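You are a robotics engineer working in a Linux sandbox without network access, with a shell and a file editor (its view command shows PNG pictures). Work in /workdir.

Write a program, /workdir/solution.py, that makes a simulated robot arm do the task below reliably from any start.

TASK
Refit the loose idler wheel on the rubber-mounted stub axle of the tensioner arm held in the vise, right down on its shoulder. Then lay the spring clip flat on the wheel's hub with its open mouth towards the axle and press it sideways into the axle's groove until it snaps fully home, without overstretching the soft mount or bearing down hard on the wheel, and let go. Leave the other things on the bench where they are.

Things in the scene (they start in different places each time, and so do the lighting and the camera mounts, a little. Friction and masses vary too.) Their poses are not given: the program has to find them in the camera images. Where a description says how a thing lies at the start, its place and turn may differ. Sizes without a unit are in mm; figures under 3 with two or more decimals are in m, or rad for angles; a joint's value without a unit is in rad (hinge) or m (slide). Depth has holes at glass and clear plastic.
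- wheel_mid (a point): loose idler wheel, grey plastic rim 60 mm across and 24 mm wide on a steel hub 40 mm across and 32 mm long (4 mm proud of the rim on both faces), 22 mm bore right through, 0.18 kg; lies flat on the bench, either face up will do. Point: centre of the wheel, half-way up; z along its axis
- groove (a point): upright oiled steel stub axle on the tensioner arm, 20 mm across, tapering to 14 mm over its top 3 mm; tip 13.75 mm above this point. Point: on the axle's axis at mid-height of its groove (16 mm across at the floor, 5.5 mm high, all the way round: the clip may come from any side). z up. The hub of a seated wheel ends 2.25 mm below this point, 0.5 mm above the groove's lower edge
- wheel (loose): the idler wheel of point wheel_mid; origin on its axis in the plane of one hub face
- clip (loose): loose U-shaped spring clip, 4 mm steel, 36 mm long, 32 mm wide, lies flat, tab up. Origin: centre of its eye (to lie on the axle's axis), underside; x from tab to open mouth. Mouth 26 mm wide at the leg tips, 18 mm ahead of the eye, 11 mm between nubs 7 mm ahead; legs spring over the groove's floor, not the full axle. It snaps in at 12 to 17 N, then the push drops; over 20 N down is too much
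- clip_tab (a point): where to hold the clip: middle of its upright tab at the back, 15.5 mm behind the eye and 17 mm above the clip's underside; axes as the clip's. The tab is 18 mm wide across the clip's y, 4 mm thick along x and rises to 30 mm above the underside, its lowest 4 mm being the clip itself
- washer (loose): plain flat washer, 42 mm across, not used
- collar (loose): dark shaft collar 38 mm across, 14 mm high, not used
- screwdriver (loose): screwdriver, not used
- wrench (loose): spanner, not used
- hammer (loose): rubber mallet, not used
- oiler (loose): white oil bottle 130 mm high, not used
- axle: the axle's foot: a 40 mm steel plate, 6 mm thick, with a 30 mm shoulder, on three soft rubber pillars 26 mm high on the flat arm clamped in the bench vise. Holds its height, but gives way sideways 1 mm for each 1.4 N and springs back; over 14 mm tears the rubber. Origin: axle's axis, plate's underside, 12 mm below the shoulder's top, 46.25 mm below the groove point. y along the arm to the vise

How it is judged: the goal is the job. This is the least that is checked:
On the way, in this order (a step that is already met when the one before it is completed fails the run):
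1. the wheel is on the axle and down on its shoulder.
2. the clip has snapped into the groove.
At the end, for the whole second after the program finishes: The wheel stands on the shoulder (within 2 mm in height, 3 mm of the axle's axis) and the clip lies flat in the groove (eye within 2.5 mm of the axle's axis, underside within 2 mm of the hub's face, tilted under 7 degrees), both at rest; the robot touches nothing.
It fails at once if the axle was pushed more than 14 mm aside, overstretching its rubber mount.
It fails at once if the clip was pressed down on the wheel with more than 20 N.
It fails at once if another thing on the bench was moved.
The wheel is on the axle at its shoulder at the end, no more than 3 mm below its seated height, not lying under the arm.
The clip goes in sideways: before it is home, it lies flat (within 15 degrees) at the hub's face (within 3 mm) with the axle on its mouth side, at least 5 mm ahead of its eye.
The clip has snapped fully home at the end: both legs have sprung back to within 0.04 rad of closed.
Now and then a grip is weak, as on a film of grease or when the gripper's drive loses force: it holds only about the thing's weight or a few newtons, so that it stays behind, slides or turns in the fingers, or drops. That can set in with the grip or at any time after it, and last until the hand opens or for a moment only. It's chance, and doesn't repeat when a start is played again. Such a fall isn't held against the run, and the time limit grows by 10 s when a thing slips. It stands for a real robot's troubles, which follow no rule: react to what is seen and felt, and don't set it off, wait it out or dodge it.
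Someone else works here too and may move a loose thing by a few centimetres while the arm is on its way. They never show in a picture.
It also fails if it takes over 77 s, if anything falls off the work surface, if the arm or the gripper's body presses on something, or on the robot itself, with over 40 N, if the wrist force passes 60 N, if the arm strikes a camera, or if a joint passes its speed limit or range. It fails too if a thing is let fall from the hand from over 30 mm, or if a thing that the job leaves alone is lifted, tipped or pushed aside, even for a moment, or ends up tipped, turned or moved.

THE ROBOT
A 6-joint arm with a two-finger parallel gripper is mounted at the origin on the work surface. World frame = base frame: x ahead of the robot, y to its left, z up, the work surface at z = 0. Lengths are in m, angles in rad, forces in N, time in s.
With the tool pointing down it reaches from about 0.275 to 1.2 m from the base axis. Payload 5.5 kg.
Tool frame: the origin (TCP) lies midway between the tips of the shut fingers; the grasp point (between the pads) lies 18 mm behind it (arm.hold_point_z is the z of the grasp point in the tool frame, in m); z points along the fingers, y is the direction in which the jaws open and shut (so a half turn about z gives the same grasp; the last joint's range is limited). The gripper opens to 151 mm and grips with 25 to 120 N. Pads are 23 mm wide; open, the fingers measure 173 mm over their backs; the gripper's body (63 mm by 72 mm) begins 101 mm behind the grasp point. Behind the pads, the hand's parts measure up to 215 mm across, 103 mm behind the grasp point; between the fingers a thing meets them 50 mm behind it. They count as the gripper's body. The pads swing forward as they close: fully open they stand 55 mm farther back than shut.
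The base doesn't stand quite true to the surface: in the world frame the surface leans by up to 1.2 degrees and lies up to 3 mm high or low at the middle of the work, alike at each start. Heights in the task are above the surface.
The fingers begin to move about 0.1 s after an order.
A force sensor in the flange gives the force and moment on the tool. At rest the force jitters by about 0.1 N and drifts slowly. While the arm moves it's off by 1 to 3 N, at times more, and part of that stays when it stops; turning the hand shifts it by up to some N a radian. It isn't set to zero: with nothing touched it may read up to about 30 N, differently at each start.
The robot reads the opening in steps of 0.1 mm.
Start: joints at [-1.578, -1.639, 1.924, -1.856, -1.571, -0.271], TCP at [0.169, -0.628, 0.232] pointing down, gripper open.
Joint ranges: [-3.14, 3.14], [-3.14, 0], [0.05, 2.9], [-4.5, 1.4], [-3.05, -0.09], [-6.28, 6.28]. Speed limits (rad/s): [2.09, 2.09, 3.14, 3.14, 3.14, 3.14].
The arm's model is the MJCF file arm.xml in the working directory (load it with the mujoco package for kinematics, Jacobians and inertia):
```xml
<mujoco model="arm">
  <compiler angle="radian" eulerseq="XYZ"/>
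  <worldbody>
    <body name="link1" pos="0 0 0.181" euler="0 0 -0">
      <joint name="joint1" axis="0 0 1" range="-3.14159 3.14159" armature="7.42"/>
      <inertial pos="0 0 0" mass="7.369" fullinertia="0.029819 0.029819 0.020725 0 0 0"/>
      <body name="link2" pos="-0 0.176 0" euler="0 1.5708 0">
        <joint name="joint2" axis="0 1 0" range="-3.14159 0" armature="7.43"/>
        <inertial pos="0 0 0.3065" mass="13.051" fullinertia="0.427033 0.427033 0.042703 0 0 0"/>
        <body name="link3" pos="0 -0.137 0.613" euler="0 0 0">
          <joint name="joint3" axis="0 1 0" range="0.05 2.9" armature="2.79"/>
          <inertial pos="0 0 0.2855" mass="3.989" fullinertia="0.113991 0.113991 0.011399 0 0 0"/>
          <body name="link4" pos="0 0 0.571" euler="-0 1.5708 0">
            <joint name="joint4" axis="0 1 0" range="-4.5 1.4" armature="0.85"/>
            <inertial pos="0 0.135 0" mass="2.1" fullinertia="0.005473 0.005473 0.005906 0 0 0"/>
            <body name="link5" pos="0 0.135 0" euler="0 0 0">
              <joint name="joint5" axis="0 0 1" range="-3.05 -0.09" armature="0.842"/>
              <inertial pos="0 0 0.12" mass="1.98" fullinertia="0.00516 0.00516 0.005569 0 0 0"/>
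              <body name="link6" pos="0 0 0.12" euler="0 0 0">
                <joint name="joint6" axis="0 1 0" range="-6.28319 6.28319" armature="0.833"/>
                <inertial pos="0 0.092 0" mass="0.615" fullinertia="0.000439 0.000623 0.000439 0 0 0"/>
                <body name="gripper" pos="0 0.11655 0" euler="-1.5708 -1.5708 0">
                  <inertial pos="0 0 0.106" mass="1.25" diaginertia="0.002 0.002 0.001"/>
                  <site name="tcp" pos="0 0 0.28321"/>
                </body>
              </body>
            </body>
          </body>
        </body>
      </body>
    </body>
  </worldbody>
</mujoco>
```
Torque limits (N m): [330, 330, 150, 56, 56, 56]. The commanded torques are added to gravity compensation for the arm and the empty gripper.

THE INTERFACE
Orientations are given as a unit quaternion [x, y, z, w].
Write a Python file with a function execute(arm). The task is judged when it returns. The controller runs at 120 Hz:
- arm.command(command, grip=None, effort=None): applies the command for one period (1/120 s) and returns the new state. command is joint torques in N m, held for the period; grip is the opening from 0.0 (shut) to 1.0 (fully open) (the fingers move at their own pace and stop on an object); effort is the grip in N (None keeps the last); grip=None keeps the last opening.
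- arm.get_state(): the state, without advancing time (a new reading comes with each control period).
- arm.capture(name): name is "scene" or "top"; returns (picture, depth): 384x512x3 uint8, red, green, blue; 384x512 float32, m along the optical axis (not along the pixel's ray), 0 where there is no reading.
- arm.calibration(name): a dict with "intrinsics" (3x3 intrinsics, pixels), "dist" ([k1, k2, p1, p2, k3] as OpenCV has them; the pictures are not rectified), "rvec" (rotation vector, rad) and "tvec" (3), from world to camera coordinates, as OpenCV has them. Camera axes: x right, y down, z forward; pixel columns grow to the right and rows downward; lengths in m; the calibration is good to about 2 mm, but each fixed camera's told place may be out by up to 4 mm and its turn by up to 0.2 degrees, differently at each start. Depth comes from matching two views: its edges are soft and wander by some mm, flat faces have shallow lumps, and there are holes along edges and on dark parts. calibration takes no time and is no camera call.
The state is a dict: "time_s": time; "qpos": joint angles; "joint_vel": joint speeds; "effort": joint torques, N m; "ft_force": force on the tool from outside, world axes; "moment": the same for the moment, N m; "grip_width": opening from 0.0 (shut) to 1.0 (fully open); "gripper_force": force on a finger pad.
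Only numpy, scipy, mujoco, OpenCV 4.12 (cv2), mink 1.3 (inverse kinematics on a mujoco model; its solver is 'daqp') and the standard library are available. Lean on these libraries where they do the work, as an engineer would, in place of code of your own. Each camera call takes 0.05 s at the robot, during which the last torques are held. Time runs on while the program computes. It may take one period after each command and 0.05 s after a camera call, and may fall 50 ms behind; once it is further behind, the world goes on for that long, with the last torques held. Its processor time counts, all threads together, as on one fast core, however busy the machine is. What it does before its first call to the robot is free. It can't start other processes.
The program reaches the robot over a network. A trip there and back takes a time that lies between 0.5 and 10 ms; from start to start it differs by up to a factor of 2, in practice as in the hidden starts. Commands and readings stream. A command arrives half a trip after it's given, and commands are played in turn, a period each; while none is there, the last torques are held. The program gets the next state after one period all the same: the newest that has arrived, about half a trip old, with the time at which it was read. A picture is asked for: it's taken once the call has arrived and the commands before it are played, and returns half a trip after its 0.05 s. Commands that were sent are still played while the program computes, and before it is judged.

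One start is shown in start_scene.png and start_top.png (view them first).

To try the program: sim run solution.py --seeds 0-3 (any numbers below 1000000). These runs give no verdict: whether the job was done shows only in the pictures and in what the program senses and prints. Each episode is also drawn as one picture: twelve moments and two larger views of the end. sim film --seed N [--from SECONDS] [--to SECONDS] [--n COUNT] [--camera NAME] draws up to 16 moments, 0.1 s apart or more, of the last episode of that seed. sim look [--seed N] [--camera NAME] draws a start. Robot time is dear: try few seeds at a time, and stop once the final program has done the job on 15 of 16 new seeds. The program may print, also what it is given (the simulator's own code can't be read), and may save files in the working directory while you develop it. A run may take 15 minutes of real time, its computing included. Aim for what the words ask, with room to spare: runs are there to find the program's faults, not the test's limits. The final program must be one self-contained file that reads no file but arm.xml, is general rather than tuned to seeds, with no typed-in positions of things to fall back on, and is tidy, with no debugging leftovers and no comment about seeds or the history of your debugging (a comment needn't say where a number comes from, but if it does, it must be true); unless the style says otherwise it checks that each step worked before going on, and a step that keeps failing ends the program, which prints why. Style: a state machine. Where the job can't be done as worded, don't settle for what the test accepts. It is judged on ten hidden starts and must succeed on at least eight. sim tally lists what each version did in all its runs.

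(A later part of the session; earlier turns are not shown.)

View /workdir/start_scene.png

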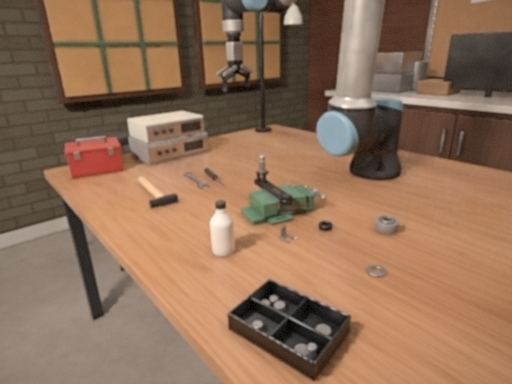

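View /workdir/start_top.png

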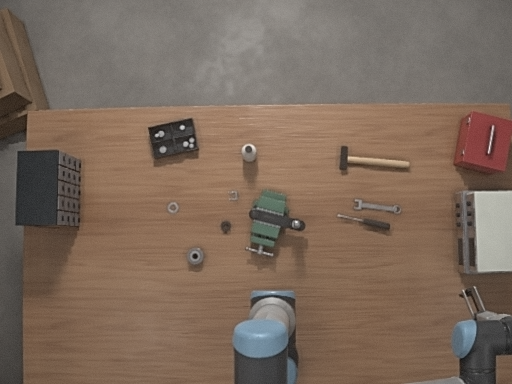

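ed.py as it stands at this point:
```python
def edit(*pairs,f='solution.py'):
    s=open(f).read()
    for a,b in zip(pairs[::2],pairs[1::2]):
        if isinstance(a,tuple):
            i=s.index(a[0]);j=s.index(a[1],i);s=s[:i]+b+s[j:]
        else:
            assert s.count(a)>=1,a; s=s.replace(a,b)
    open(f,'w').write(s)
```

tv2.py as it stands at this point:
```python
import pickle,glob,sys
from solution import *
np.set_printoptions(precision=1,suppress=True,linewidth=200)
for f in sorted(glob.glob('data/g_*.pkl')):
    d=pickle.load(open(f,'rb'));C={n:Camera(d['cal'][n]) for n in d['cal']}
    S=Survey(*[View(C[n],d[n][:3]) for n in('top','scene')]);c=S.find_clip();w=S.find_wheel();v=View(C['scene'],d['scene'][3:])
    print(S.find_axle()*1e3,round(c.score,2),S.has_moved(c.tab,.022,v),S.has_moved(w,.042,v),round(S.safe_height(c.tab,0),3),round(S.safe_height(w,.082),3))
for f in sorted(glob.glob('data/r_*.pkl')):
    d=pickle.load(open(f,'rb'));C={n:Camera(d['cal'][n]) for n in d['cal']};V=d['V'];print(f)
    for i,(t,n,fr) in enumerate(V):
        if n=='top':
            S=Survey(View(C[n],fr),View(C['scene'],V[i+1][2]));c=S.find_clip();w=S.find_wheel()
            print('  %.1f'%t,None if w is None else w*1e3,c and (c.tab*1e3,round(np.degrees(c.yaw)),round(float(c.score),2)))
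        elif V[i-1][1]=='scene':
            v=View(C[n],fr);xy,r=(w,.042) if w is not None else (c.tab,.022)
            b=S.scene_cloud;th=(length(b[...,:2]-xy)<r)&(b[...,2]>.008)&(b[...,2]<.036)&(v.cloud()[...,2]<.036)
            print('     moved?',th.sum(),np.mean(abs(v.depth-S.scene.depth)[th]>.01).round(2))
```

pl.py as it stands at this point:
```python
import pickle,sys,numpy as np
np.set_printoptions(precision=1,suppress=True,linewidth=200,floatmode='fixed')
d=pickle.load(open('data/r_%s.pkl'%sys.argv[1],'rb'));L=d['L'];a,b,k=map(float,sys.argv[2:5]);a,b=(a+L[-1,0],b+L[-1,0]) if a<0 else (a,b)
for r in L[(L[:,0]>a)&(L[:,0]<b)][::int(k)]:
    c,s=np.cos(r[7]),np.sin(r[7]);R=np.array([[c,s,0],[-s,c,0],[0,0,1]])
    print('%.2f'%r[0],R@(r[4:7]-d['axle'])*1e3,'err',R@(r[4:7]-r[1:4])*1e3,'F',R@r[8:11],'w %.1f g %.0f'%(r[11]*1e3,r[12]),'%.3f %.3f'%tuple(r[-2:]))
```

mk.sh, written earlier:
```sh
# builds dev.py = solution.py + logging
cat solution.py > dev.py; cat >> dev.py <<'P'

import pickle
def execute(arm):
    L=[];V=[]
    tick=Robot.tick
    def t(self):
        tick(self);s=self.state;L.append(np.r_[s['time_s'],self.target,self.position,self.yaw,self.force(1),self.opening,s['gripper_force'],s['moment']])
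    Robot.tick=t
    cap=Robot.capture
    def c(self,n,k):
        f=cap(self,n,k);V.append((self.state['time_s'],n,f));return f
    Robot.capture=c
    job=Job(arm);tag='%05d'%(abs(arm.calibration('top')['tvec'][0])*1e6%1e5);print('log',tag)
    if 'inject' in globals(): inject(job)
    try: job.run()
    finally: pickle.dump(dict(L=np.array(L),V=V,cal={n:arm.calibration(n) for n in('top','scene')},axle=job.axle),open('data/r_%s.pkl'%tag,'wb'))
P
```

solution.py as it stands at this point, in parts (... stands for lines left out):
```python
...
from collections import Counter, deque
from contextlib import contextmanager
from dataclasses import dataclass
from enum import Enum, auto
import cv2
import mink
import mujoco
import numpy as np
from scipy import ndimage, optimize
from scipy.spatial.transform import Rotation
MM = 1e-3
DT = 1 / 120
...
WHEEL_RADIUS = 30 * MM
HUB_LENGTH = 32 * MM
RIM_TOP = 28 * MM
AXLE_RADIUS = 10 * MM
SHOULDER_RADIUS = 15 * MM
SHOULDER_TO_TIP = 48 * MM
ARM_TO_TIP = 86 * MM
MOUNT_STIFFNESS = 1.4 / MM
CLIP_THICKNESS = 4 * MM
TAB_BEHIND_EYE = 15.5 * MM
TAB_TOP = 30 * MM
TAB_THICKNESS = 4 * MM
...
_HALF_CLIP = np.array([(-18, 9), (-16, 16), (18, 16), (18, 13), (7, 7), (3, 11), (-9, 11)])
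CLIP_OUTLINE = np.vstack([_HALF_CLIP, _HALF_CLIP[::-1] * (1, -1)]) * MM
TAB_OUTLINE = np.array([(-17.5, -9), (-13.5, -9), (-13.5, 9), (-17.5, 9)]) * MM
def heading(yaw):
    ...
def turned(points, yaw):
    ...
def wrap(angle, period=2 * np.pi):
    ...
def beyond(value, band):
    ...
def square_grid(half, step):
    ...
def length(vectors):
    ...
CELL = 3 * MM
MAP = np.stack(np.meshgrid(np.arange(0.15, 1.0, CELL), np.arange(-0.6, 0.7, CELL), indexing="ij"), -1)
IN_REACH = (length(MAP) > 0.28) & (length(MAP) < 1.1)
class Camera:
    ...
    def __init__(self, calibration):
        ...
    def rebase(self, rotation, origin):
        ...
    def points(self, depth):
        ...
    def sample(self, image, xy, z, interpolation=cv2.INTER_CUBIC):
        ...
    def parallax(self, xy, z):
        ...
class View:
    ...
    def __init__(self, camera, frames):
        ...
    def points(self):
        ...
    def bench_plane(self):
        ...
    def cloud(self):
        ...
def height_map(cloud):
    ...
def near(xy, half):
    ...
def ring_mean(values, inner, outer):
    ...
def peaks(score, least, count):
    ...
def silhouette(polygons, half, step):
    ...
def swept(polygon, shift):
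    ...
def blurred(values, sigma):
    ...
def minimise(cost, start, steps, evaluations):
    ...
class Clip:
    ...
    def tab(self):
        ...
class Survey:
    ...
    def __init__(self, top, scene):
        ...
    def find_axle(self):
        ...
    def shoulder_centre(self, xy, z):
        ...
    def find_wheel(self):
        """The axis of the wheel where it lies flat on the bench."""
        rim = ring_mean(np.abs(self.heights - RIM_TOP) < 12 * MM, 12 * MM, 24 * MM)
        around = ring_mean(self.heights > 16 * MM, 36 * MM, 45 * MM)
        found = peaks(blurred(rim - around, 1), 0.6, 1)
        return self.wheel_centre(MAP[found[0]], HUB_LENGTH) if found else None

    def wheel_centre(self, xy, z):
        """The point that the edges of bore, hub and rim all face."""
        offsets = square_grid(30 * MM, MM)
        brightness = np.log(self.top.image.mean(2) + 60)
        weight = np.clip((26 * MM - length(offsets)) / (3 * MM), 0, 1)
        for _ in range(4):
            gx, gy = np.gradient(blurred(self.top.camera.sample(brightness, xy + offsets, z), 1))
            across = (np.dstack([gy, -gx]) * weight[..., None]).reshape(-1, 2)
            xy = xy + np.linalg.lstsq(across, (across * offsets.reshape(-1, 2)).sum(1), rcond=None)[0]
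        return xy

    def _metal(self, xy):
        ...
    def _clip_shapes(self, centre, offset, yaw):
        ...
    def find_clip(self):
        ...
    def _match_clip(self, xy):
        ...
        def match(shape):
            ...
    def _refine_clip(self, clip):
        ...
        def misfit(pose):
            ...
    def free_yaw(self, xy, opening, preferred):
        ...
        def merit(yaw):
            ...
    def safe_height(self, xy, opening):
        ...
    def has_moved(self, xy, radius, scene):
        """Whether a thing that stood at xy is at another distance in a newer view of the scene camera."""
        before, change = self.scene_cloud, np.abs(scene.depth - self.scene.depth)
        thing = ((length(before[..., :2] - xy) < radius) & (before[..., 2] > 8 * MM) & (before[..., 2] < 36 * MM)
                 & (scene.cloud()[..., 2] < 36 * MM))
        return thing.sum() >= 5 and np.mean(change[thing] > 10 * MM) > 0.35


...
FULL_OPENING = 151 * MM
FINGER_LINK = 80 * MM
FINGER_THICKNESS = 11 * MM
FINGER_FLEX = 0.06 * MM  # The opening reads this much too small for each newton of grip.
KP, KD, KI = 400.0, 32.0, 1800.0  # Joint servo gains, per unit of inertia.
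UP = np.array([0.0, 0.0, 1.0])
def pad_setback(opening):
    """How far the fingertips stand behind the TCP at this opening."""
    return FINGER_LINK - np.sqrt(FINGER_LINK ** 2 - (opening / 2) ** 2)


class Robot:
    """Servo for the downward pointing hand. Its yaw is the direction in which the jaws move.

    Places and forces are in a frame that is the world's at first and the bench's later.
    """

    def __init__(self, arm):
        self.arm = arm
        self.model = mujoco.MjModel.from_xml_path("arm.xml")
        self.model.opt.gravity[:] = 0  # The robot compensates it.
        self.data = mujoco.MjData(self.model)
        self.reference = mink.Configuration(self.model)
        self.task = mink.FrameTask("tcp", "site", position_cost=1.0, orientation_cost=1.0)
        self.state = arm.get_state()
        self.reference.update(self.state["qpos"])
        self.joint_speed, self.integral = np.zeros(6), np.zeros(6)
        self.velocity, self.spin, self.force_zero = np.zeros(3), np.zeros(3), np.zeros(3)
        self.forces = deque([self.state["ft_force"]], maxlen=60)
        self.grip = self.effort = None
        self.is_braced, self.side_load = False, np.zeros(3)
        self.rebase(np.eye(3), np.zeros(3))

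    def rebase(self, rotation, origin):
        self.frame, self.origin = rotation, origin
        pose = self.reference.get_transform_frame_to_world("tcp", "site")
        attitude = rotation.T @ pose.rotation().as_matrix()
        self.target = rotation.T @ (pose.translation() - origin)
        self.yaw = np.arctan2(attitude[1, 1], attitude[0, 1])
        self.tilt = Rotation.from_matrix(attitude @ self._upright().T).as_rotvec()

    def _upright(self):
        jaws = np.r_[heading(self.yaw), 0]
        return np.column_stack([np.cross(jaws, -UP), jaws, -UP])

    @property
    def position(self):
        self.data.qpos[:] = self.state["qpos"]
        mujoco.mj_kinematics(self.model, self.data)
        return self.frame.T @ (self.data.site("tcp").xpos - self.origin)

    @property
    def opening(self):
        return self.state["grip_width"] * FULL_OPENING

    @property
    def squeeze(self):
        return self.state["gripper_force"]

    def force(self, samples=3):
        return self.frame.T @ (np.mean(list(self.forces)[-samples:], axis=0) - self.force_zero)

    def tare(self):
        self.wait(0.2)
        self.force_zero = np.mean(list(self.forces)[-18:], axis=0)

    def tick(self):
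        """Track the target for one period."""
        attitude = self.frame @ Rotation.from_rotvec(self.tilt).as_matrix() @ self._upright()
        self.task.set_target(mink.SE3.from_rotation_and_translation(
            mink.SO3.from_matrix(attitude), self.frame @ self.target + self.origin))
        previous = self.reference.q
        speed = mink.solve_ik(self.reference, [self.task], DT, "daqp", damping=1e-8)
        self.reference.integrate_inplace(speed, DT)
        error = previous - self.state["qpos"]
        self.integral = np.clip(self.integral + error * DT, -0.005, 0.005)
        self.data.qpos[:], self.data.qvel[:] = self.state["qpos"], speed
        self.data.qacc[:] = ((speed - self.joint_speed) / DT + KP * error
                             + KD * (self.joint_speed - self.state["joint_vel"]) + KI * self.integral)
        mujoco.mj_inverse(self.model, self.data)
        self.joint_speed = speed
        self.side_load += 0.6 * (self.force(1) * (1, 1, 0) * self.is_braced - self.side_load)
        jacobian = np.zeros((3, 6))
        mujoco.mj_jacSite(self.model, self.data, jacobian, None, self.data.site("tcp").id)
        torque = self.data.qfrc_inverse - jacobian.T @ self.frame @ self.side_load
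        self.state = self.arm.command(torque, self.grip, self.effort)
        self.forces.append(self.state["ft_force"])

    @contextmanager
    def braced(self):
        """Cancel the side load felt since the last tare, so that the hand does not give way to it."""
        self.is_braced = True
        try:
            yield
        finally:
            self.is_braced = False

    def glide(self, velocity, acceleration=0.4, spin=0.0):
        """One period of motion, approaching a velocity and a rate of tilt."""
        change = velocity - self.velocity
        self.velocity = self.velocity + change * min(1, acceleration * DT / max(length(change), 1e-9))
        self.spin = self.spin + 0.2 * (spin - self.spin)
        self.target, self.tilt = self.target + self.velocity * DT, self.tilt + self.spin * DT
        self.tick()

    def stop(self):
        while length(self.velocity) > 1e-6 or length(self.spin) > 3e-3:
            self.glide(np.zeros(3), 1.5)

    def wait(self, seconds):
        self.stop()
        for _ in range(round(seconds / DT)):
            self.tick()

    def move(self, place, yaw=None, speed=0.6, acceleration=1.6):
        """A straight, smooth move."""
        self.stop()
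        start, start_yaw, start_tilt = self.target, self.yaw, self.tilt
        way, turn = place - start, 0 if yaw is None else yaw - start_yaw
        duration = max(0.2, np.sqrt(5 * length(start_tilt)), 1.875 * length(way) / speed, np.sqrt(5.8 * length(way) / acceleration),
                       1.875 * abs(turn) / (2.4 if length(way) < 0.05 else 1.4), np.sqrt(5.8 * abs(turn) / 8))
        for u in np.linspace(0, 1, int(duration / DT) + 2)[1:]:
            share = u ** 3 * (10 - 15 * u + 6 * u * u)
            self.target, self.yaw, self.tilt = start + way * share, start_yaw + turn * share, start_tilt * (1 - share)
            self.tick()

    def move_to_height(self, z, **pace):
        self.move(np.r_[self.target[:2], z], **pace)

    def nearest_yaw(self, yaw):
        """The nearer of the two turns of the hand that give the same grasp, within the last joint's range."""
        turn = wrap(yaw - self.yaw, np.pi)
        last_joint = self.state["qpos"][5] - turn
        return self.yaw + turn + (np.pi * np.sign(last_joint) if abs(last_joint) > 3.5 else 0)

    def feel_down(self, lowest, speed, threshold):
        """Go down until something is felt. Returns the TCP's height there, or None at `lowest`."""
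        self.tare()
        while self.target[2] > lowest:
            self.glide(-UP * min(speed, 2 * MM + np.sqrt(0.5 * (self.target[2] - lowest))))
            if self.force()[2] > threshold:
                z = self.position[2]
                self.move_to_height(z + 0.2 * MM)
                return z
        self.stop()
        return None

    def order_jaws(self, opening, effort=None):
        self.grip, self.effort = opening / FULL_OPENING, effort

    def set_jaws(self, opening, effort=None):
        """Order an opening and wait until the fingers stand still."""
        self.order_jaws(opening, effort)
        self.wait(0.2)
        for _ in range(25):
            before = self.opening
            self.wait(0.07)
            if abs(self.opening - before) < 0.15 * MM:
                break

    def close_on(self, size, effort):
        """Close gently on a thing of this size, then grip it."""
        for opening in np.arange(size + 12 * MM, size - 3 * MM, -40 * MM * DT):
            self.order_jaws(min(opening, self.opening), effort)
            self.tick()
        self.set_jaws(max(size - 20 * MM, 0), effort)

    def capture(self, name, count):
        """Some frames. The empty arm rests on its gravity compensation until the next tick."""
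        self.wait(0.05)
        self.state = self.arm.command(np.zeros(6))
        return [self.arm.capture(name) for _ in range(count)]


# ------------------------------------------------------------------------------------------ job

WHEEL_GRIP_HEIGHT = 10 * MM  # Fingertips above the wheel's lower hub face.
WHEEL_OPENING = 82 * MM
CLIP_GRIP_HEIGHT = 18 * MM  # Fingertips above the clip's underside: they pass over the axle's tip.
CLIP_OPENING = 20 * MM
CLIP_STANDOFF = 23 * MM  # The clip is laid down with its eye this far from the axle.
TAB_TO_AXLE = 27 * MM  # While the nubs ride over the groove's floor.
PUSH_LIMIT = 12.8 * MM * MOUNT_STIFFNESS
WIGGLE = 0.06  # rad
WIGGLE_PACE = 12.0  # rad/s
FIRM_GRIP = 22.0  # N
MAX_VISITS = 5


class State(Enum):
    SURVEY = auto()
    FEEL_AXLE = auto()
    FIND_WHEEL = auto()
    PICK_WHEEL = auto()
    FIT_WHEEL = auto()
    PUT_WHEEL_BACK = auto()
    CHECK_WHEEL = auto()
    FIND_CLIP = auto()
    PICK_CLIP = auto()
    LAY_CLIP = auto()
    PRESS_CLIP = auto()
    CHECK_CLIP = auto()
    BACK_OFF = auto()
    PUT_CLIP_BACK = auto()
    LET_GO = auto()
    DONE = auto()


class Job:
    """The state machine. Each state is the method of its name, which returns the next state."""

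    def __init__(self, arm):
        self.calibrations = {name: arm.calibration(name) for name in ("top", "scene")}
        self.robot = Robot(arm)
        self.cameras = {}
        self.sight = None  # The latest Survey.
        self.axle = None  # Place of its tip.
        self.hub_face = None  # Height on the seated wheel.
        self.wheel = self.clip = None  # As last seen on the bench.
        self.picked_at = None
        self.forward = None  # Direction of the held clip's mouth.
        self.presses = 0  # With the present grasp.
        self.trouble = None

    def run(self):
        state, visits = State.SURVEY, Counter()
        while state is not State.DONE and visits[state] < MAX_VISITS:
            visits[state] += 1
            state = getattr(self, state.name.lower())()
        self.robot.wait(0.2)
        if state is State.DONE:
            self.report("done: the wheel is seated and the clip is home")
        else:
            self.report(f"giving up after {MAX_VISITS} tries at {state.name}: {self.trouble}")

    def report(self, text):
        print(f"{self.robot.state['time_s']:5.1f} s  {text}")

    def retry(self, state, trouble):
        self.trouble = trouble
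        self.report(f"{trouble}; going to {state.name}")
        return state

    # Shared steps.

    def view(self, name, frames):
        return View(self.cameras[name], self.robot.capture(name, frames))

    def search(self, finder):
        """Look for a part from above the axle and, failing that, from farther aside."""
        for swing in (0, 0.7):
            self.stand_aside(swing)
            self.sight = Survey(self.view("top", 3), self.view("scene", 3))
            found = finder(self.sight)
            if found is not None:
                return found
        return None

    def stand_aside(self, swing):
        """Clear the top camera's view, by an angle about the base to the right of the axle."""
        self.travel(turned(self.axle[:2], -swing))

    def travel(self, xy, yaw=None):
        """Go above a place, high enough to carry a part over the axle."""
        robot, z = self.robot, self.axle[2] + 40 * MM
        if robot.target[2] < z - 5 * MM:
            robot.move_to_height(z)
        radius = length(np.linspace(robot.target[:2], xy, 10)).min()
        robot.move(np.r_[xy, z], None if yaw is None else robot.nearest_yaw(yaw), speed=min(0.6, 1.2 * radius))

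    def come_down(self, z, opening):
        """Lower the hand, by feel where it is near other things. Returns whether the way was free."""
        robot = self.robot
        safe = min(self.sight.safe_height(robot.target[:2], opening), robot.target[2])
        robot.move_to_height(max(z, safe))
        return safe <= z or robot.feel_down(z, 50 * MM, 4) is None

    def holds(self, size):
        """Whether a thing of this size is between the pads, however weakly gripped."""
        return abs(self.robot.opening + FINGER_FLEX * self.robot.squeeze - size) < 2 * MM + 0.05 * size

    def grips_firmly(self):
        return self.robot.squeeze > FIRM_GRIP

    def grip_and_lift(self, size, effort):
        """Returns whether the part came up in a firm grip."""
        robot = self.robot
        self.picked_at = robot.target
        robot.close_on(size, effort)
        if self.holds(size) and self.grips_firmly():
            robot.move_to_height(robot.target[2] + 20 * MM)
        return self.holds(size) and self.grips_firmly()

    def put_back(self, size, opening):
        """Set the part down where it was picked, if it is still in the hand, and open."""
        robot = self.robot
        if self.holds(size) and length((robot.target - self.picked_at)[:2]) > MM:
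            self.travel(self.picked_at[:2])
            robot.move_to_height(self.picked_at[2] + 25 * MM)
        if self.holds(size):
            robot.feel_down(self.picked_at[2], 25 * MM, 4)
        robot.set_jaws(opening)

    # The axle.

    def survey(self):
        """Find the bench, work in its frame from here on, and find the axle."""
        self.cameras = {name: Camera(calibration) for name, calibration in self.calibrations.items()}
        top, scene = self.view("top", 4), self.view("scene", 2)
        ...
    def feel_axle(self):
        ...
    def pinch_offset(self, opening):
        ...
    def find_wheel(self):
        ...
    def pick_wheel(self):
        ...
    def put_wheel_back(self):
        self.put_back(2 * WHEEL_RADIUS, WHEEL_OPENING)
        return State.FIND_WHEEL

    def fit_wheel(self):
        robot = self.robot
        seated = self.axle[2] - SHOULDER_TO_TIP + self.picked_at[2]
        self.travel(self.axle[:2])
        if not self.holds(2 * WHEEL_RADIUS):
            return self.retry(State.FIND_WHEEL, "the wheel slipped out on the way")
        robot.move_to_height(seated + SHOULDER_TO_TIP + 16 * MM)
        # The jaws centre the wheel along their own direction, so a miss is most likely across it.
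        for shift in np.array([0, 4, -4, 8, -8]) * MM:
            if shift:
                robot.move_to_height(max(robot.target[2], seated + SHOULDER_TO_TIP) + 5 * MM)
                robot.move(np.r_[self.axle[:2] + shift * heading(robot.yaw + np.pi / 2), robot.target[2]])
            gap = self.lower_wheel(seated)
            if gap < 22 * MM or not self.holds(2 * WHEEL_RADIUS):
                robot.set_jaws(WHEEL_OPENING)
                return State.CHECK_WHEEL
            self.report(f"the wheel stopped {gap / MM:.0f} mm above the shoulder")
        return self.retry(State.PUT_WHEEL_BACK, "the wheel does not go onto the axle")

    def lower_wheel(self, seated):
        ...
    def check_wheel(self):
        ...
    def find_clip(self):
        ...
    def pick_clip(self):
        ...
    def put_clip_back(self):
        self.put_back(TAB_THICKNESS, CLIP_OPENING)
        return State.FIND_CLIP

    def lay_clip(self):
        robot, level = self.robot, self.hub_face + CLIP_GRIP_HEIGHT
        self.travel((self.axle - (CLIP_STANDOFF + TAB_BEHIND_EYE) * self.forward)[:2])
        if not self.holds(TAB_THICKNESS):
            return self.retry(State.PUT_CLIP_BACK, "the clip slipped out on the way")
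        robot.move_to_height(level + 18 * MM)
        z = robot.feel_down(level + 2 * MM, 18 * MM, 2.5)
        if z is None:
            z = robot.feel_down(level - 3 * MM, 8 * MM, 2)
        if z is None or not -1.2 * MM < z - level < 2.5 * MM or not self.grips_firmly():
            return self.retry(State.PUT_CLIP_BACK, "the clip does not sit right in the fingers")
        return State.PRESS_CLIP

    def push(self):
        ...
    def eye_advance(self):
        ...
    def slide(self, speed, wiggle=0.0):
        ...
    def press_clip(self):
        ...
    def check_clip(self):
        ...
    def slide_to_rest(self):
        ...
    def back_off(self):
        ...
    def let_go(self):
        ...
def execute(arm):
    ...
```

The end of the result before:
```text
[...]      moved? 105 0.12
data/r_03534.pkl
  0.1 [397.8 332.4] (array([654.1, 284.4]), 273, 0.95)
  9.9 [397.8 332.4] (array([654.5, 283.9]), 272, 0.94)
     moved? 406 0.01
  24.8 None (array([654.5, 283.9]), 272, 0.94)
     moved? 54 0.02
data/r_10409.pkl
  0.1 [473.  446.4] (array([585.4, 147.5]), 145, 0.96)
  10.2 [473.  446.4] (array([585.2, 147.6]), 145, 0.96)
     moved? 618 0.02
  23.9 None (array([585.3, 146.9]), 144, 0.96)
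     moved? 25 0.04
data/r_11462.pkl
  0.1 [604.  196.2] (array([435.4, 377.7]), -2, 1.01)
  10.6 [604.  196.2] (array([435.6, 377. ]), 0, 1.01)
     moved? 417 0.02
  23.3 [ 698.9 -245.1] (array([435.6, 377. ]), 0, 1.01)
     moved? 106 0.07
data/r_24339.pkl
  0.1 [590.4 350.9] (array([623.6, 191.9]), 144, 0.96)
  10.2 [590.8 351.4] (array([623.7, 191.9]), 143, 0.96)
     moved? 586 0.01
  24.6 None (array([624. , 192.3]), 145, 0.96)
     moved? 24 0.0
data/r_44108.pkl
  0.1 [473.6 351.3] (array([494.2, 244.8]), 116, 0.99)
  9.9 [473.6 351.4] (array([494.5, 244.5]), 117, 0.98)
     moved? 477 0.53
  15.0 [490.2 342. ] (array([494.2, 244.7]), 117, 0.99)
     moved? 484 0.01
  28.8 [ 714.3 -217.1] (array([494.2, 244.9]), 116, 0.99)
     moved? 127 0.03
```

```bash
cd /workdir; python - <<'E'
from ed import edit
edit(('        found = peaks(blurred(rim','    def wheel_centre'),'''        circle = heading(np.linspace(0, 2 * np.pi, 24, endpoint=False)).T
        for cell in peaks(blurred(rim - around, 1), 0.4, 5):
            xy = self._wheel_centre(MAP[cell], HUB_LENGTH)
            rings = xy + np.multiply.outer([5 * MM, 16 * MM], circle)
            bore, hub = self.top.camera.sample(self.top.image[..., 2], rings, HUB_LENGTH)
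            if hub.min() > 1.5 * bore.mean() + 20:
                return xy
        return None

''','    def wheel_centre','    def _wheel_centre','> 10 * MM) > 0.35','> 10 * MM) > 0.3')
E
python tv2.py | grep -v moved | cut -c1-50 | paste - - - -; sh mk.sh; sim run dev.py --seeds 7-14 | grep -v drawn
```

```text
[683.5   1.5 152.8] 0.98 False False 0.021 0.043	[ 642.  -243.5  154.3] 0.95 False False 0.019 0.04	[ 582.  -211.5  152.1] 0.99 False False 0.019 0.03	[570.5 -84.  154.2] 0.99 False False 0.02 0.039
[480.5 -48.  151.2] 0.97 False False 0.036 0.041	[681.5 -97.5 149.5] 1.01 False False 0.024 0.04	[526.  -71.5 147.1] 0.97 False False 0.02 0.04	[ 502.  -216.   151.1] 0.98 False False 0.023 0.03
[506.5 -52.5 156.2] 0.91 False False 0.021 0.04	[636.  -13.  152.3] 0.99 False False 0.027 0.038	[ 582. -148.  152.] 0.98 False False 0.024 0.038	[ 627.  -114.5  158.5] 0.91 False False 0.019 0.04
[ 540.5 -227.5  148.4] 0.97 False False 0.019 0.04	[ 572.5 -211.   153.2] 1.0 False False 0.017 0.039	[ 421.  -152.   152.6] 0.99 False False 0.022 0.04	[646.5 -75.  156.2] 0.95 False False 0.021 0.042
data/r_00291.pkl	  0.1 [540.7 293.7] (array([473.4, 253.1]), 109, 0	  10.5 [540.7 293.8] (array([473.5, 252.7]), 108, 	  23.4 None (array([473.3, 252.9]), 109, 0.98)
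data/r_03163.pkl	  0.1 [610.1 206.3] (array([482.7, 379.5]), 1, 0.9	  10.4 [610.  206.3] (array([482.5, 379.4]), 1, 0.	  14.9 [598.  227.4] (array([482.6, 379.5]), 1, 0.
  28.3 None (array([482.5, 379.9]), 0, 0.99)	data/r_03534.pkl	  0.1 [397.8 332.4] (array([654.1, 284.4]), 273, 0	  9.9 [397.8 332.4] (array([654.5, 283.9]), 272, 0
  24.8 None (array([654.5, 283.9]), 272, 0.94)	data/r_10409.pkl	  0.1 [473.  446.4] (array([585.4, 147.5]), 145, 0	  10.2 [473.  446.4] (array([585.2, 147.6]), 145, 
  23.9 None (array([585.3, 146.9]), 144, 0.96)	data/r_11462.pkl	  0.1 [604.  196.2] (array([435.4, 377.7]), -2, 1.	  10.6 [604.  196.2] (array([435.6, 377. ]), 0, 1.
  23.3 None (array([435.6, 377. ]), 0, 1.01)	data/r_24339.pkl	  0.1 [590.4 350.9] (array([623.6, 191.9]), 144, 0	  10.2 [590.8 351.4] (array([623.7, 191.9]), 143, 
  24.6 None (array([624. , 192.3]), 145, 0.96)	data/r_44108.pkl	  0.1 [473.6 351.3] (array([494.2, 244.8]), 116, 0	  9.9 [473.6 351.4] (array([494.5, 244.5]), 117, 0
  15.0 [490.2 342. ] (array([494.2, 244.7]), 117, 	  28.8 None (array([494.2, 244.9]), 116, 0.99)		
seed 7: ran (40.98 s, 0.18 s of it while the program computed)
  peaks (forces smoothed over 0.04 s; joint_speed as a share of its limit): {'wrist_N': 12.45, 'joint_speed': 0.77}
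  printed:
    log 19010
     22.7 s  the wheel is down, -0.1 mm from its seated height
     36.9 s  the push dropped after a peak of 13.1 N
     39.7 s  done: the wheel is seated and the clip is home
seed 8: ran (45.83 s, 0.14 s of it while the program computed)
  peaks (forces smoothed over 0.04 s; joint_speed as a share of its limit): {'wrist_N': 12.91, 'joint_speed': 0.76}; upsets: ['wheel was moved 16 mm at 12.2 s']
  printed:
    log 07020
     12.8 s  the wheel has been moved; going to FIND_WHEEL
     26.7 s  the wheel is down, -0.1 mm from its seated height
     41.8 s  the push dropped after a peak of 13.6 N
     44.5 s  done: the wheel is seated and the clip is home
seed 9: ran (48.07 s, 0.21 s of it while the program computed)
  peaks (forces smoothed over 0.04 s; joint_speed as a share of its limit): {'wrist_N': 12.8, 'joint_speed': 0.76}; upsets: ['wheel was moved 22 mm at 11.9 s']
  printed:
    log 20263
     12.6 s  the wheel has been moved; going to FIND_WHEEL
     28.6 s  the wheel is down, -0.1 mm from its seated height
     44.0 s  the push dropped after a peak of 13.0 N
     46.7 s  done: the wheel is seated and the clip is home
seed 10: ran (42.38 s, 0.19 s of it while the program computed)
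  peaks (forces smoothed over 0.04 s; joint_speed as a share of its limit): {'wrist_N': 12.64, 'joint_speed': 0.76}
  printed:
    log 65959
     23.0 s  the wheel is down, -0.1 mm from its seated height
     38.3 s  the push dropped after a peak of 13.4 N
     41.1 s  done: the wheel is seated and the clip is home
seed 11: ran (52.79 s, 0.18 s of it while the program computed)
  peaks (forces smoothed over 0.04 s; joint_speed as a share of its limit): {'wrist_N': 12.39, 'joint_speed': 0.75}
  printed:
    log 39146
     15.8 s  no firm grip on the wheel; going to PUT_WHEEL_BACK
     33.7 s  the wheel is down, -0.1 mm from its seated height
     48.8 s  the push dropped after a peak of 13.0 N
     51.5 s  done: the wheel is seated and the clip is home
seed 12: ran (40.88 s, 0.14 s of it while the program computed)
  peaks (forces smoothed over 0.04 s; joint_speed as a share of its limit): {'wrist_N': 12.38, 'joint_speed': 0.76}
  printed:
    log 25221
     23.3 s  the wheel is down, -0.1 mm from its seated height
     36.8 s  the push dropped after a peak of 12.8 N
     39.6 s  done: the wheel is seated and the clip is home
seed 13: ran (48.03 s, 0.1 s of it while the program computed)
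  peaks (forces smoothed over 0.04 s; joint_speed as a share of its limit): {'wrist_N': 12.39, 'joint_speed': 0.78}; upsets: ['wheel was moved 32 mm at 11.7 s']
  printed:
    log 41877
     13.2 s  the wheel has been moved; going to FIND_WHEEL
     28.9 s  the wheel is down, -0.1 mm from its seated height
     44.0 s  the push dropped after a peak of 13.5 N
     46.7 s  done: the wheel is seated and the clip is home
seed 14: ran (41.34 s, 0.09 s of it while the program computed)
  peaks (forces smoothed over 0.04 s; joint_speed as a share of its limit): {'wrist_N': 12.55, 'joint_speed': 0.76}
  printed:
    log 35055
     22.4 s  the wheel is down, -0.1 mm from its seated height
     37.2 s  the push dropped after a peak of 12.9 N
     40.0 s  done: the wheel is seated and the clip is home
8 run
```

```bash
cd /workdir; python pl.py 39146 14.8 17.5 14; python pl.py 39146 -3.2 -0.2 9; f=$(ls -t pics/film_*_11.png|head -1); python - <<'E'
import cv2,glob,numpy as np,os
F=sorted(glob.glob('pics/film_*.png'),key=os.path.getmtime)[-8:]
I=[cv2.resize(cv2.imread(f)[835:965,815:965],None,fx=2.6,fy=2.6,interpolation=cv2.INTER_CUBIC) for f in F]
cv2.imwrite('v.png',np.vstack([np.hstack(I[:4]),np.hstack(I[4:])]))
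E
```

View /workdir/v.png

```text
14.81 [-701.5  126.6 -140.8] err [ 0.0 -0.0 -0.0] F [-0.2 -0.1  0.3] w 82.0 g 0 0.000 0.000
14.93 [-701.5  126.6 -145.0] err [ 0.0 -0.1 -0.1] F [-0.0  0.2  0.3] w 82.0 g 0 0.000 0.000
15.04 [-701.6  126.7 -145.4] err [-0.0  0.0 -0.0] F [0.4 0.0 0.4] w 82.0 g 0 0.000 0.000
15.16 [-701.6  126.6 -145.3] err [-0.0  0.0  0.0] F [ 0.3 -0.1  0.3] w 70.5 g 0 0.000 0.000
15.28 [-701.5  126.6 -145.3] err [-0.0  0.0  0.0] F [-0.0  0.1  0.2] w 64.7 g 0 0.000 0.000
15.39 [-701.7  126.7 -145.3] err [-0.2  0.1  0.1] F [-0.5  0.2  0.6] w 60.2 g 0 0.000 0.000
15.51 [-701.8  127.2 -144.6] err [-0.2  0.6  0.7] F [-0.5 -0.6  4.9] w 57.1 g 48 0.000 0.000
15.62 [-701.7  127.2 -144.7] err [-0.2  0.5  0.6] F [-0.5 -0.0  5.6] w 56.6 g 53 0.000 0.000
15.74 [-701.5  126.6 -145.6] err [ 0.0 -0.1 -0.3] F [0.2 0.5 0.5] w 58.4 g 5 0.000 0.000
15.86 [-701.4  126.2 -145.9] err [ 0.2 -0.4 -0.6] F [0.2 0.2 0.3] w 58.4 g 4 0.000 0.000
15.97 [-701.3  126.2 -145.8] err [ 0.2 -0.4 -0.5] F [ 0.2  0.1 -0.3] w 58.4 g 4 0.000 0.000
16.09 [-701.3  126.3 -145.7] err [ 0.2 -0.3 -0.3] F [-0.0 -0.1 -0.1] w 58.4 g 4 0.000 0.000
16.21 [-701.5  126.5 -145.4] err [ 0.0 -0.1 -0.0] F [0.0 0.2 0.5] w 71.3 g 0 0.000 0.000
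16.32 [-701.5  126.7 -145.3] err [0.1 0.0 0.0] F [0.4 0.4 0.1] w 82.0 g 0 0.000 0.000
16.44 [-701.6  126.7 -145.3] err [-0.0  0.1  0.0] F [-0.1  0.1 -0.6] w 82.0 g 0 0.000 0.000
16.56 [-701.6  126.6 -138.5] err [-0.0  0.0 -0.3] F [ 0.0 -0.0 -3.4] w 82.0 g 0 0.000 0.000
16.68 [-701.6  126.7 -112.1] err [-0.0  0.1 -0.3] F [-0.9 -1.2 -2.0] w 82.0 g 0 0.000 0.000
16.79 [-701.6  126.8  -68.3] err [-0.0  0.1  0.1] F [ 0.3 -1.2 -1.5] w 82.0 g 0 0.000 0.000
16.91 [-701.5  126.7  -19.7] err [0.0 0.0 0.4] F [-0.6  0.5  1.4] w 82.0 g 0 0.000 0.000
17.02 [-701.5  126.6   18.8] err [ 0.0 -0.0  0.6] F [ 0.6 -0.4  2.1] w 82.0 g 0 0.000 0.000
17.14 [-701.5  126.5   37.6] err [ 0.0 -0.1  0.4] F [ 0.3 -0.0  1.9] w 82.0 g 0 0.000 0.000
17.26 [-701.5  126.5   39.8] err [ 0.1 -0.1 -0.2] F [-0.3 -0.2 -0.5] w 82.0 g 0 0.000 0.000
17.38 [-700.2  126.3   39.8] err [-0.1 -0.1 -0.2] F [-1.0 -0.2  0.0] w 82.0 g 0 0.000 0.000
17.49 [-693.4  125.1   39.8] err [-0.2 -0.1 -0.2] F [-1.4  0.6  0.2] w 82.0 g 0 0.000 0.000
48.30 [-16.6  -2.2   2.2] err [-0.0  0.0 -0.0] F [-12.5  -0.8   1.1] w 1.5 g 40 0.057 0.059
48.38 [-16.3  -1.9   2.2] err [-0.1  0.2  0.0] F [-13.1  -0.3   0.8] w 1.5 g 40 0.046 0.063
48.45 [-16.0  -0.9   2.2] err [-0.1  0.2 -0.0] F [-12.9  -0.6   0.1] w 1.5 g 40 -0.001 0.066
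48.52 [-15.7   0.4   2.2] err [-0.0  0.1 -0.0] F [-12.8   0.2   0.5] w 1.5 g 40 -0.047 0.067
48.60 [-15.4   0.7   2.2] err [ 0.0 -0.0  0.0] F [-12.7   0.5   0.3] w 1.5 g 40 -0.057 0.070
48.67 [-15.1  -0.2   2.2] err [-0.0 -0.1 -0.0] F [-12.9   0.3   1.3] w 1.5 g 40 -0.025 0.072
48.75 [-14.8  -1.5   2.2] err [-0.0 -0.1 -0.0] F [-10.8  -0.6  -0.6] w 1.5 g 39 0.026 0.076
48.83 [-14.3  -2.1   2.2] err [0.4 0.0 0.0] F [-0.1 -0.5 -1.4] w 1.5 g 37 0.048 0.070
48.90 [-14.4  -1.9   2.3] err [0.3 0.1 0.1] F [-2.6  0.2  0.6] w 1.5 g 37 0.042 0.059
48.98 [-14.6  -1.8   2.3] err [0.1 0.0 0.1] F [-1.3  0.1  0.4] w 1.5 g 37 0.033 0.047
49.05 [-14.8  -1.6   2.3] err [-0.1 -0.1  0.1] F [-1.3  0.9  0.8] w 1.5 g 37 0.026 0.037
49.12 [-14.7  -1.4   2.3] err [-0.1 -0.1  0.0] F [-2.6  0.9  1.2] w 1.5 g 37 0.020 0.030
49.20 [-13.9  -1.3   2.3] err [-0.1 -0.1  0.0] F [-2.3  0.3  1.2] w 1.5 g 38 0.015 0.027
49.27 [-13.1  -1.1   2.3] err [-0.1 -0.0  0.1] F [-3.5 -0.2  1.4] w 1.5 g 37 0.012 0.026
49.35 [-12.4  -1.0   2.3] err [0.0 0.0 0.0] F [-3.1 -0.6  1.1] w 1.5 g 37 0.009 0.029
49.42 [-13.1  -0.9   2.3] err [0.0 0.1 0.1] F [-3.4 -0.1  0.3] w 1.5 g 37 0.007 0.031
49.50 [-13.7  -0.9   2.3] err [0.1 0.0 0.0] F [-2.2 -0.2  1.0] w 1.5 g 37 0.005 0.032
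49.58 [-14.5  -0.9   2.3] err [ 0.2 -0.0  0.1] F [-1.6 -0.4  0.7] w 1.5 g 37 0.004 0.031
49.65 [-15.2  -0.9   2.3] err [0.1 0.0 0.0] F [-0.6 -0.3  0.7] w 1.5 g 37 0.003 0.028
49.73 [-16.1  -0.8   2.3] err [0.1 0.1 0.0] F [ 0.6 -0.4  1.2] w 1.5 g 37 0.003 0.024
49.80 [-16.9  -0.8   2.2] err [-0.0  0.1  0.0] F [ 1.8 -0.6  0.9] w 1.5 g 38 0.002 0.019
49.88 [-17.7  -0.8   2.2] err [-0.1  0.1  0.0] F [ 2.7 -0.1  1.4] w 1.5 g 38 0.001 0.016
49.95 [-18.1  -0.9   2.3] err [-0.1  0.0  0.0] F [ 2.0 -0.1  0.9] w 1.5 g 38 0.001 0.013
50.02 [-17.0  -0.9   2.2] err [-0.0 -0.0  0.0] F [1.3 0.3 2.2] w 1.5 g 38 0.001 0.012
50.10 [-16.3  -1.0   2.2] err [-0.0 -0.1  0.0] F [0.8 0.2 2.1] w 1.5 g 38 0.001 0.011
50.17 [-15.9  -1.0   2.2] err [-0.0 -0.1  0.0] F [0.3 0.5 1.6] w 1.5 g 38 0.001 0.011
50.25 [-15.7  -0.9   2.2] err [-0.0 -0.1  0.0] F [0.5 0.2 1.4] w 1.5 g 38 0.000 0.010
50.33 [-15.6  -0.9   2.2] err [-0.1 -0.0  0.0] F [-0.1  0.0  1.6] w 1.5 g 38 0.000 0.010
50.40 [-15.5  -0.8   2.2] err [-0.0  0.0  0.0] F [-0.1 -0.2  1.9] w 1.5 g 38 0.000 0.010
50.48 [-15.4  -0.8   2.2] err [0.1 0.1 0.0] F [-0.2  0.1  1.6] w 1.5 g 38 0.000 0.010
50.55 [-15.5  -0.8   2.2] err [0.1 0.0 0.0] F [-0.1  0.2  1.8] w 1.5 g 38 0.000 0.010
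50.62 [-15.5  -0.8   2.2] err [-0.0  0.0 -0.0] F [-0.2  0.2  0.6] w 5.3 g 0 0.000 0.010
50.70 [-15.8  -0.8   2.0] err [-0.3  0.0 -0.2] F [-0.1  0.5  0.6] w 17.2 g 0 0.000 0.010
50.77 [-15.9  -0.8   1.9] err [-0.3  0.0 -0.3] F [-0.3 -0.1  0.4] w 20.0 g 0 0.000 0.010
50.85 [-15.8  -0.8   2.0] err [-0.3  0.0 -0.2] F [-0.3 -0.0  0.0] w 20.0 g 0 0.000 0.010
50.92 [-15.7  -0.8   5.1] err [-0.2 -0.0 -0.5] F [-0.3  0.3 -2.5] w 20.0 g 0 0.000 0.010
51.00 [-15.5  -0.8  16.6] err [ 0.0  0.0 -0.4] F [ 0.3  0.3 -2.4] w 20.0 g 0 0.000 0.008
51.08 [-15.4  -0.8  34.1] err [0.1 0.1 0.0] F [ 0.4  1.1 -0.4] w 20.0 g 0 0.000 0.005
51.15 [-15.4  -0.8  50.3] err [0.1 0.1 0.5] F [-0.4 -0.6  2.0] w 20.0 g 0 0.000 0.002
51.23 [-15.5  -0.8  59.2] err [0.1 0.0 0.6] F [-0.5 -0.3  3.6] w 20.0 g 0 0.000 0.000
```

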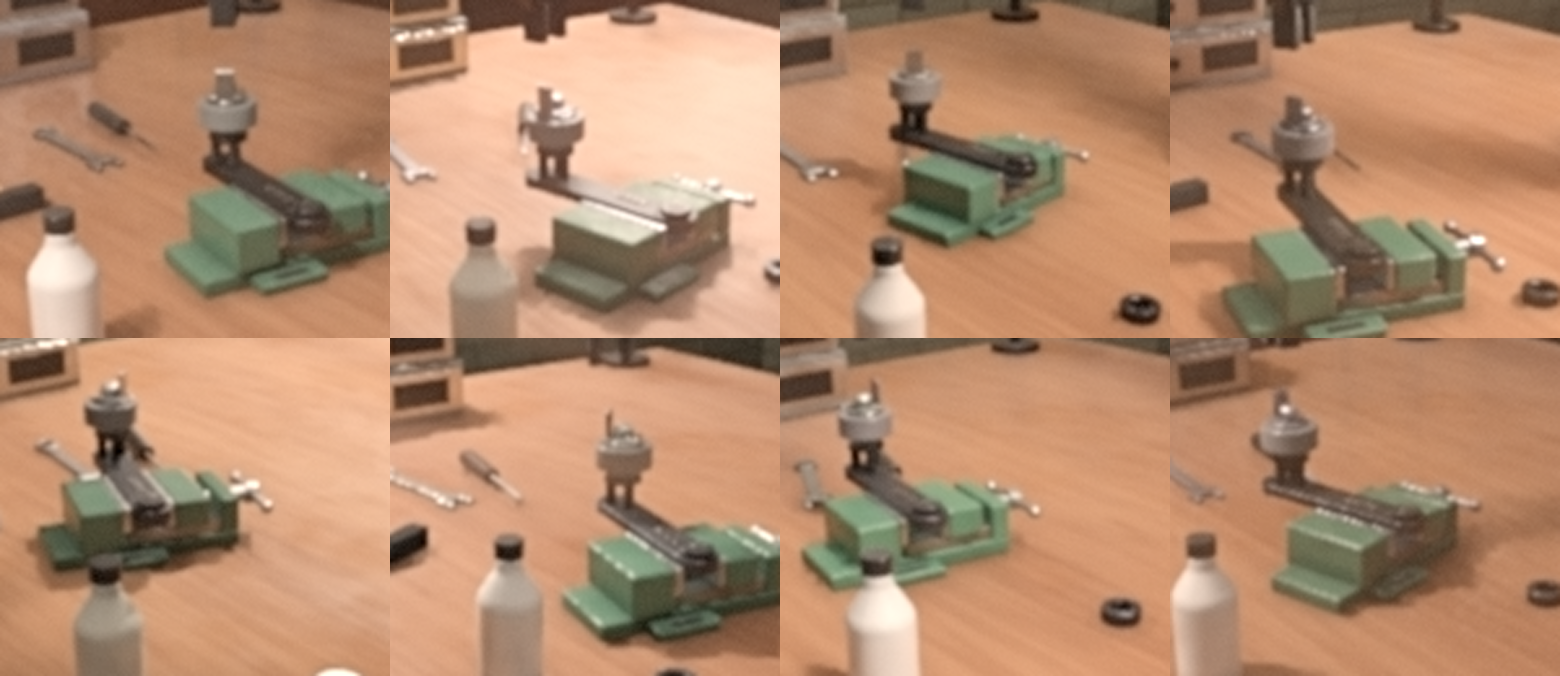

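```bash
cd /workdir; python - <<'E'
from ed import edit
edit(('    def holds','    # The axle.'),'''    def holds_something(self):
        """Whether anything keeps the fingers from closing, however weakly it is gripped."""
        return self.robot.opening > self.robot.grip * FULL_OPENING + 0.7 * MM

    def grips_firmly(self):
        return self.robot.squeeze > FIRM_GRIP

    def grip_and_lift(self, size, effort):
        """Returns whether a part of this size came up in a firm grip."""
        robot = self.robot

        def is_good():
            error = robot.opening + FINGER_FLEX * robot.squeeze - size
            return self.grips_firmly() and abs(error) < 2 * MM + 0.05 * size

        self.picked_at = robot.target
        robot.close_on(size, effort)
        if is_good():
            robot.move_to_height(robot.target[2] + 20 * MM)
        return is_good()

    def put_back(self, opening):
        """Set the part down where it was picked, if it is still in the hand, and open."""
        robot = self.robot
        if self.holds_something() and length((robot.target - self.picked_at)[:2]) > MM:
            self.travel(self.picked_at[:2])
            robot.move_to_height(self.picked_at[2] + 25 * MM)
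        if self.holds_something():
            robot.feel_down(self.picked_at[2], 25 * MM, 4)
        robot.set_jaws(opening)

''','self.holds(2 * WHEEL_RADIUS)','self.holds_something()','self.holds(TAB_THICKNESS)','self.holds_something()','put_back(2 * WHEEL_RADIUS, ','put_back(','put_back(TAB_THICKNESS, ','put_back(')
E
sh mk.sh
cat > inj1.txt <<'E'
def inject(job):
    f=job.find_wheel
    def fw():
        s=f();job.wheel=job.wheel+.006*heading(job.sight.free_yaw(job.wheel,.082,job.robot.yaw)+np.pi/2);return s
    job.find_wheel=fw
    sl=job.slide;done=[]
    def slide(*a):
        if job.push()>10 and not done: done.append(1);job.robot.order_jaws(.003,25)
        sl(*a)
    job.slide=slide
E
cat > inj2.txt <<'E'
def inject(job):
    t=Robot.tick;done={}
    def tick(r):
        if r.squeeze>22 and job.picked_at is not None and length((r.target-job.picked_at)[:2])>.01:
            k=r.opening>.03
            if k not in done: done[k]=[40,r.grip];r.grip=(r.opening+.005)/FULL_OPENING
        for v in done.values():
            v[0]-=1
            if v[0]==0:r.grip=v[1]
        t(r)
    Robot.tick=tick
E
cat dev.py inj1.txt > f1.py; cat dev.py inj2.txt > f2.py; sim run f1.py --seeds 4; sim run f2.py --seeds 6-7
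```

```text
seed 4: stopped at 55.10 s: the program stopped with an error, or used up its computing time (55.1 s, 0.73 s of it while the program computed)
  peaks (forces smoothed over 0.04 s; joint_speed as a share of its limit): {'wrist_N': 11.32, 'joint_speed': 0.76}
  printed:
    Traceback (most recent call last):
      File "/workdir/f1.py", line 965, in execute
        finally: pickle.dump(dict(L=np.array(L),V=V,cal={n:arm.calibration(n) for n in('top','scene')},axle=job.axle),open('data/r_%s.pkl'%tag,'wb'))
                 ~~~~~~~~~~~^^^^^^^^^^^^^^^^^^^^^^^^^^^^^^^^^^^^^^^^^^^^^^^^^^^^^^^^^^^^^^^^^^^^^^^^^^^^^^^^^^^^^^^^^^^^^^^^^^^^^^^^^^^^^^^^^^^^^^^^^
    OSError: [Errno 27] File too large
    log 24339
     20.1 s  the wheel stopped 51 mm above the shoulder
     25.2 s  the wheel is down, -0.1 mm from its seated height
     38.7 s  the grip on the clip gave way; going to BACK_OFF
     43.0 s  the clip is not to be seen lying flat on the bench; going to FIND_CLIP
     46.9 s  the clip is not to be seen lying flat on the bench; going to FIND_CLIP
     50.8 s  the clip is not to be seen lying flat on the bench; going to FIND_CLIP
     54.6 s  the clip is not to be seen lying flat on the bench; going to FIND_CLIP
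     55.1 s  giving up after 5 tries at FIND_CLIP: the clip is not to be seen lying flat on the bench
seed 4 drawn, picture: /workdir/pics/film_36_4.png
1 run
seed 6: ran (60.85 s, 0.37 s of it while the program computed)
  peaks (forces smoothed over 0.04 s; joint_speed as a share of its limit): {'wrist_N': 12.73, 'joint_speed': 0.76}
  printed:
    log 03534
     18.6 s  the wheel slipped out on the way; going to FIND_WHEEL
     33.1 s  the wheel is down, -0.1 mm from its seated height
     42.5 s  the clip slipped out on the way; going to PUT_CLIP_BACK
     56.8 s  the push dropped after a peak of 12.8 N
     59.5 s  done: the wheel is seated and the clip is home
seed 7: stopped at 64.69 s: the program stopped with an error, or used up its computing time (64.69 s, 0.47 s of it while the program computed)
  peaks (forces smoothed over 0.04 s; joint_speed as a share of its limit): {'wrist_N': 12.93, 'joint_speed': 0.76}
  printed:
    Traceback (most recent call last):
      File "/workdir/f2.py", line 965, in execute
        finally: pickle.dump(dict(L=np.array(L),V=V,cal={n:arm.calibration(n) for n in('top','scene')},axle=job.axle),open('data/r_%s.pkl'%tag,'wb'))
                 ~~~~~~~~~~~^^^^^^^^^^^^^^^^^^^^^^^^^^^^^^^^^^^^^^^^^^^^^^^^^^^^^^^^^^^^^^^^^^^^^^^^^^^^^^^^^^^^^^^^^^^^^^^^^^^^^^^^^^^^^^^^^^^^^^^^^
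    OSError: [Errno 27] File too large
    log 19010
     17.0 s  the wheel slipped out on the way; going to FIND_WHEEL
     29.3 s  the wheel is down, -0.1 mm from its seated height
     36.2 s  no firm grip on the clip; going to PUT_CLIP_BACK
     47.9 s  the clip slipped out on the way; going to PUT_CLIP_BACK
     62.0 s  the push dropped after a peak of 13.2 N
     64.7 s  done: the wheel is seated and the clip is home
seed 6 drawn, picture: /workdir/pics/film_38_6.png
seed 7 drawn, picture: /workdir/pics/film_38_7.png
2 run
```

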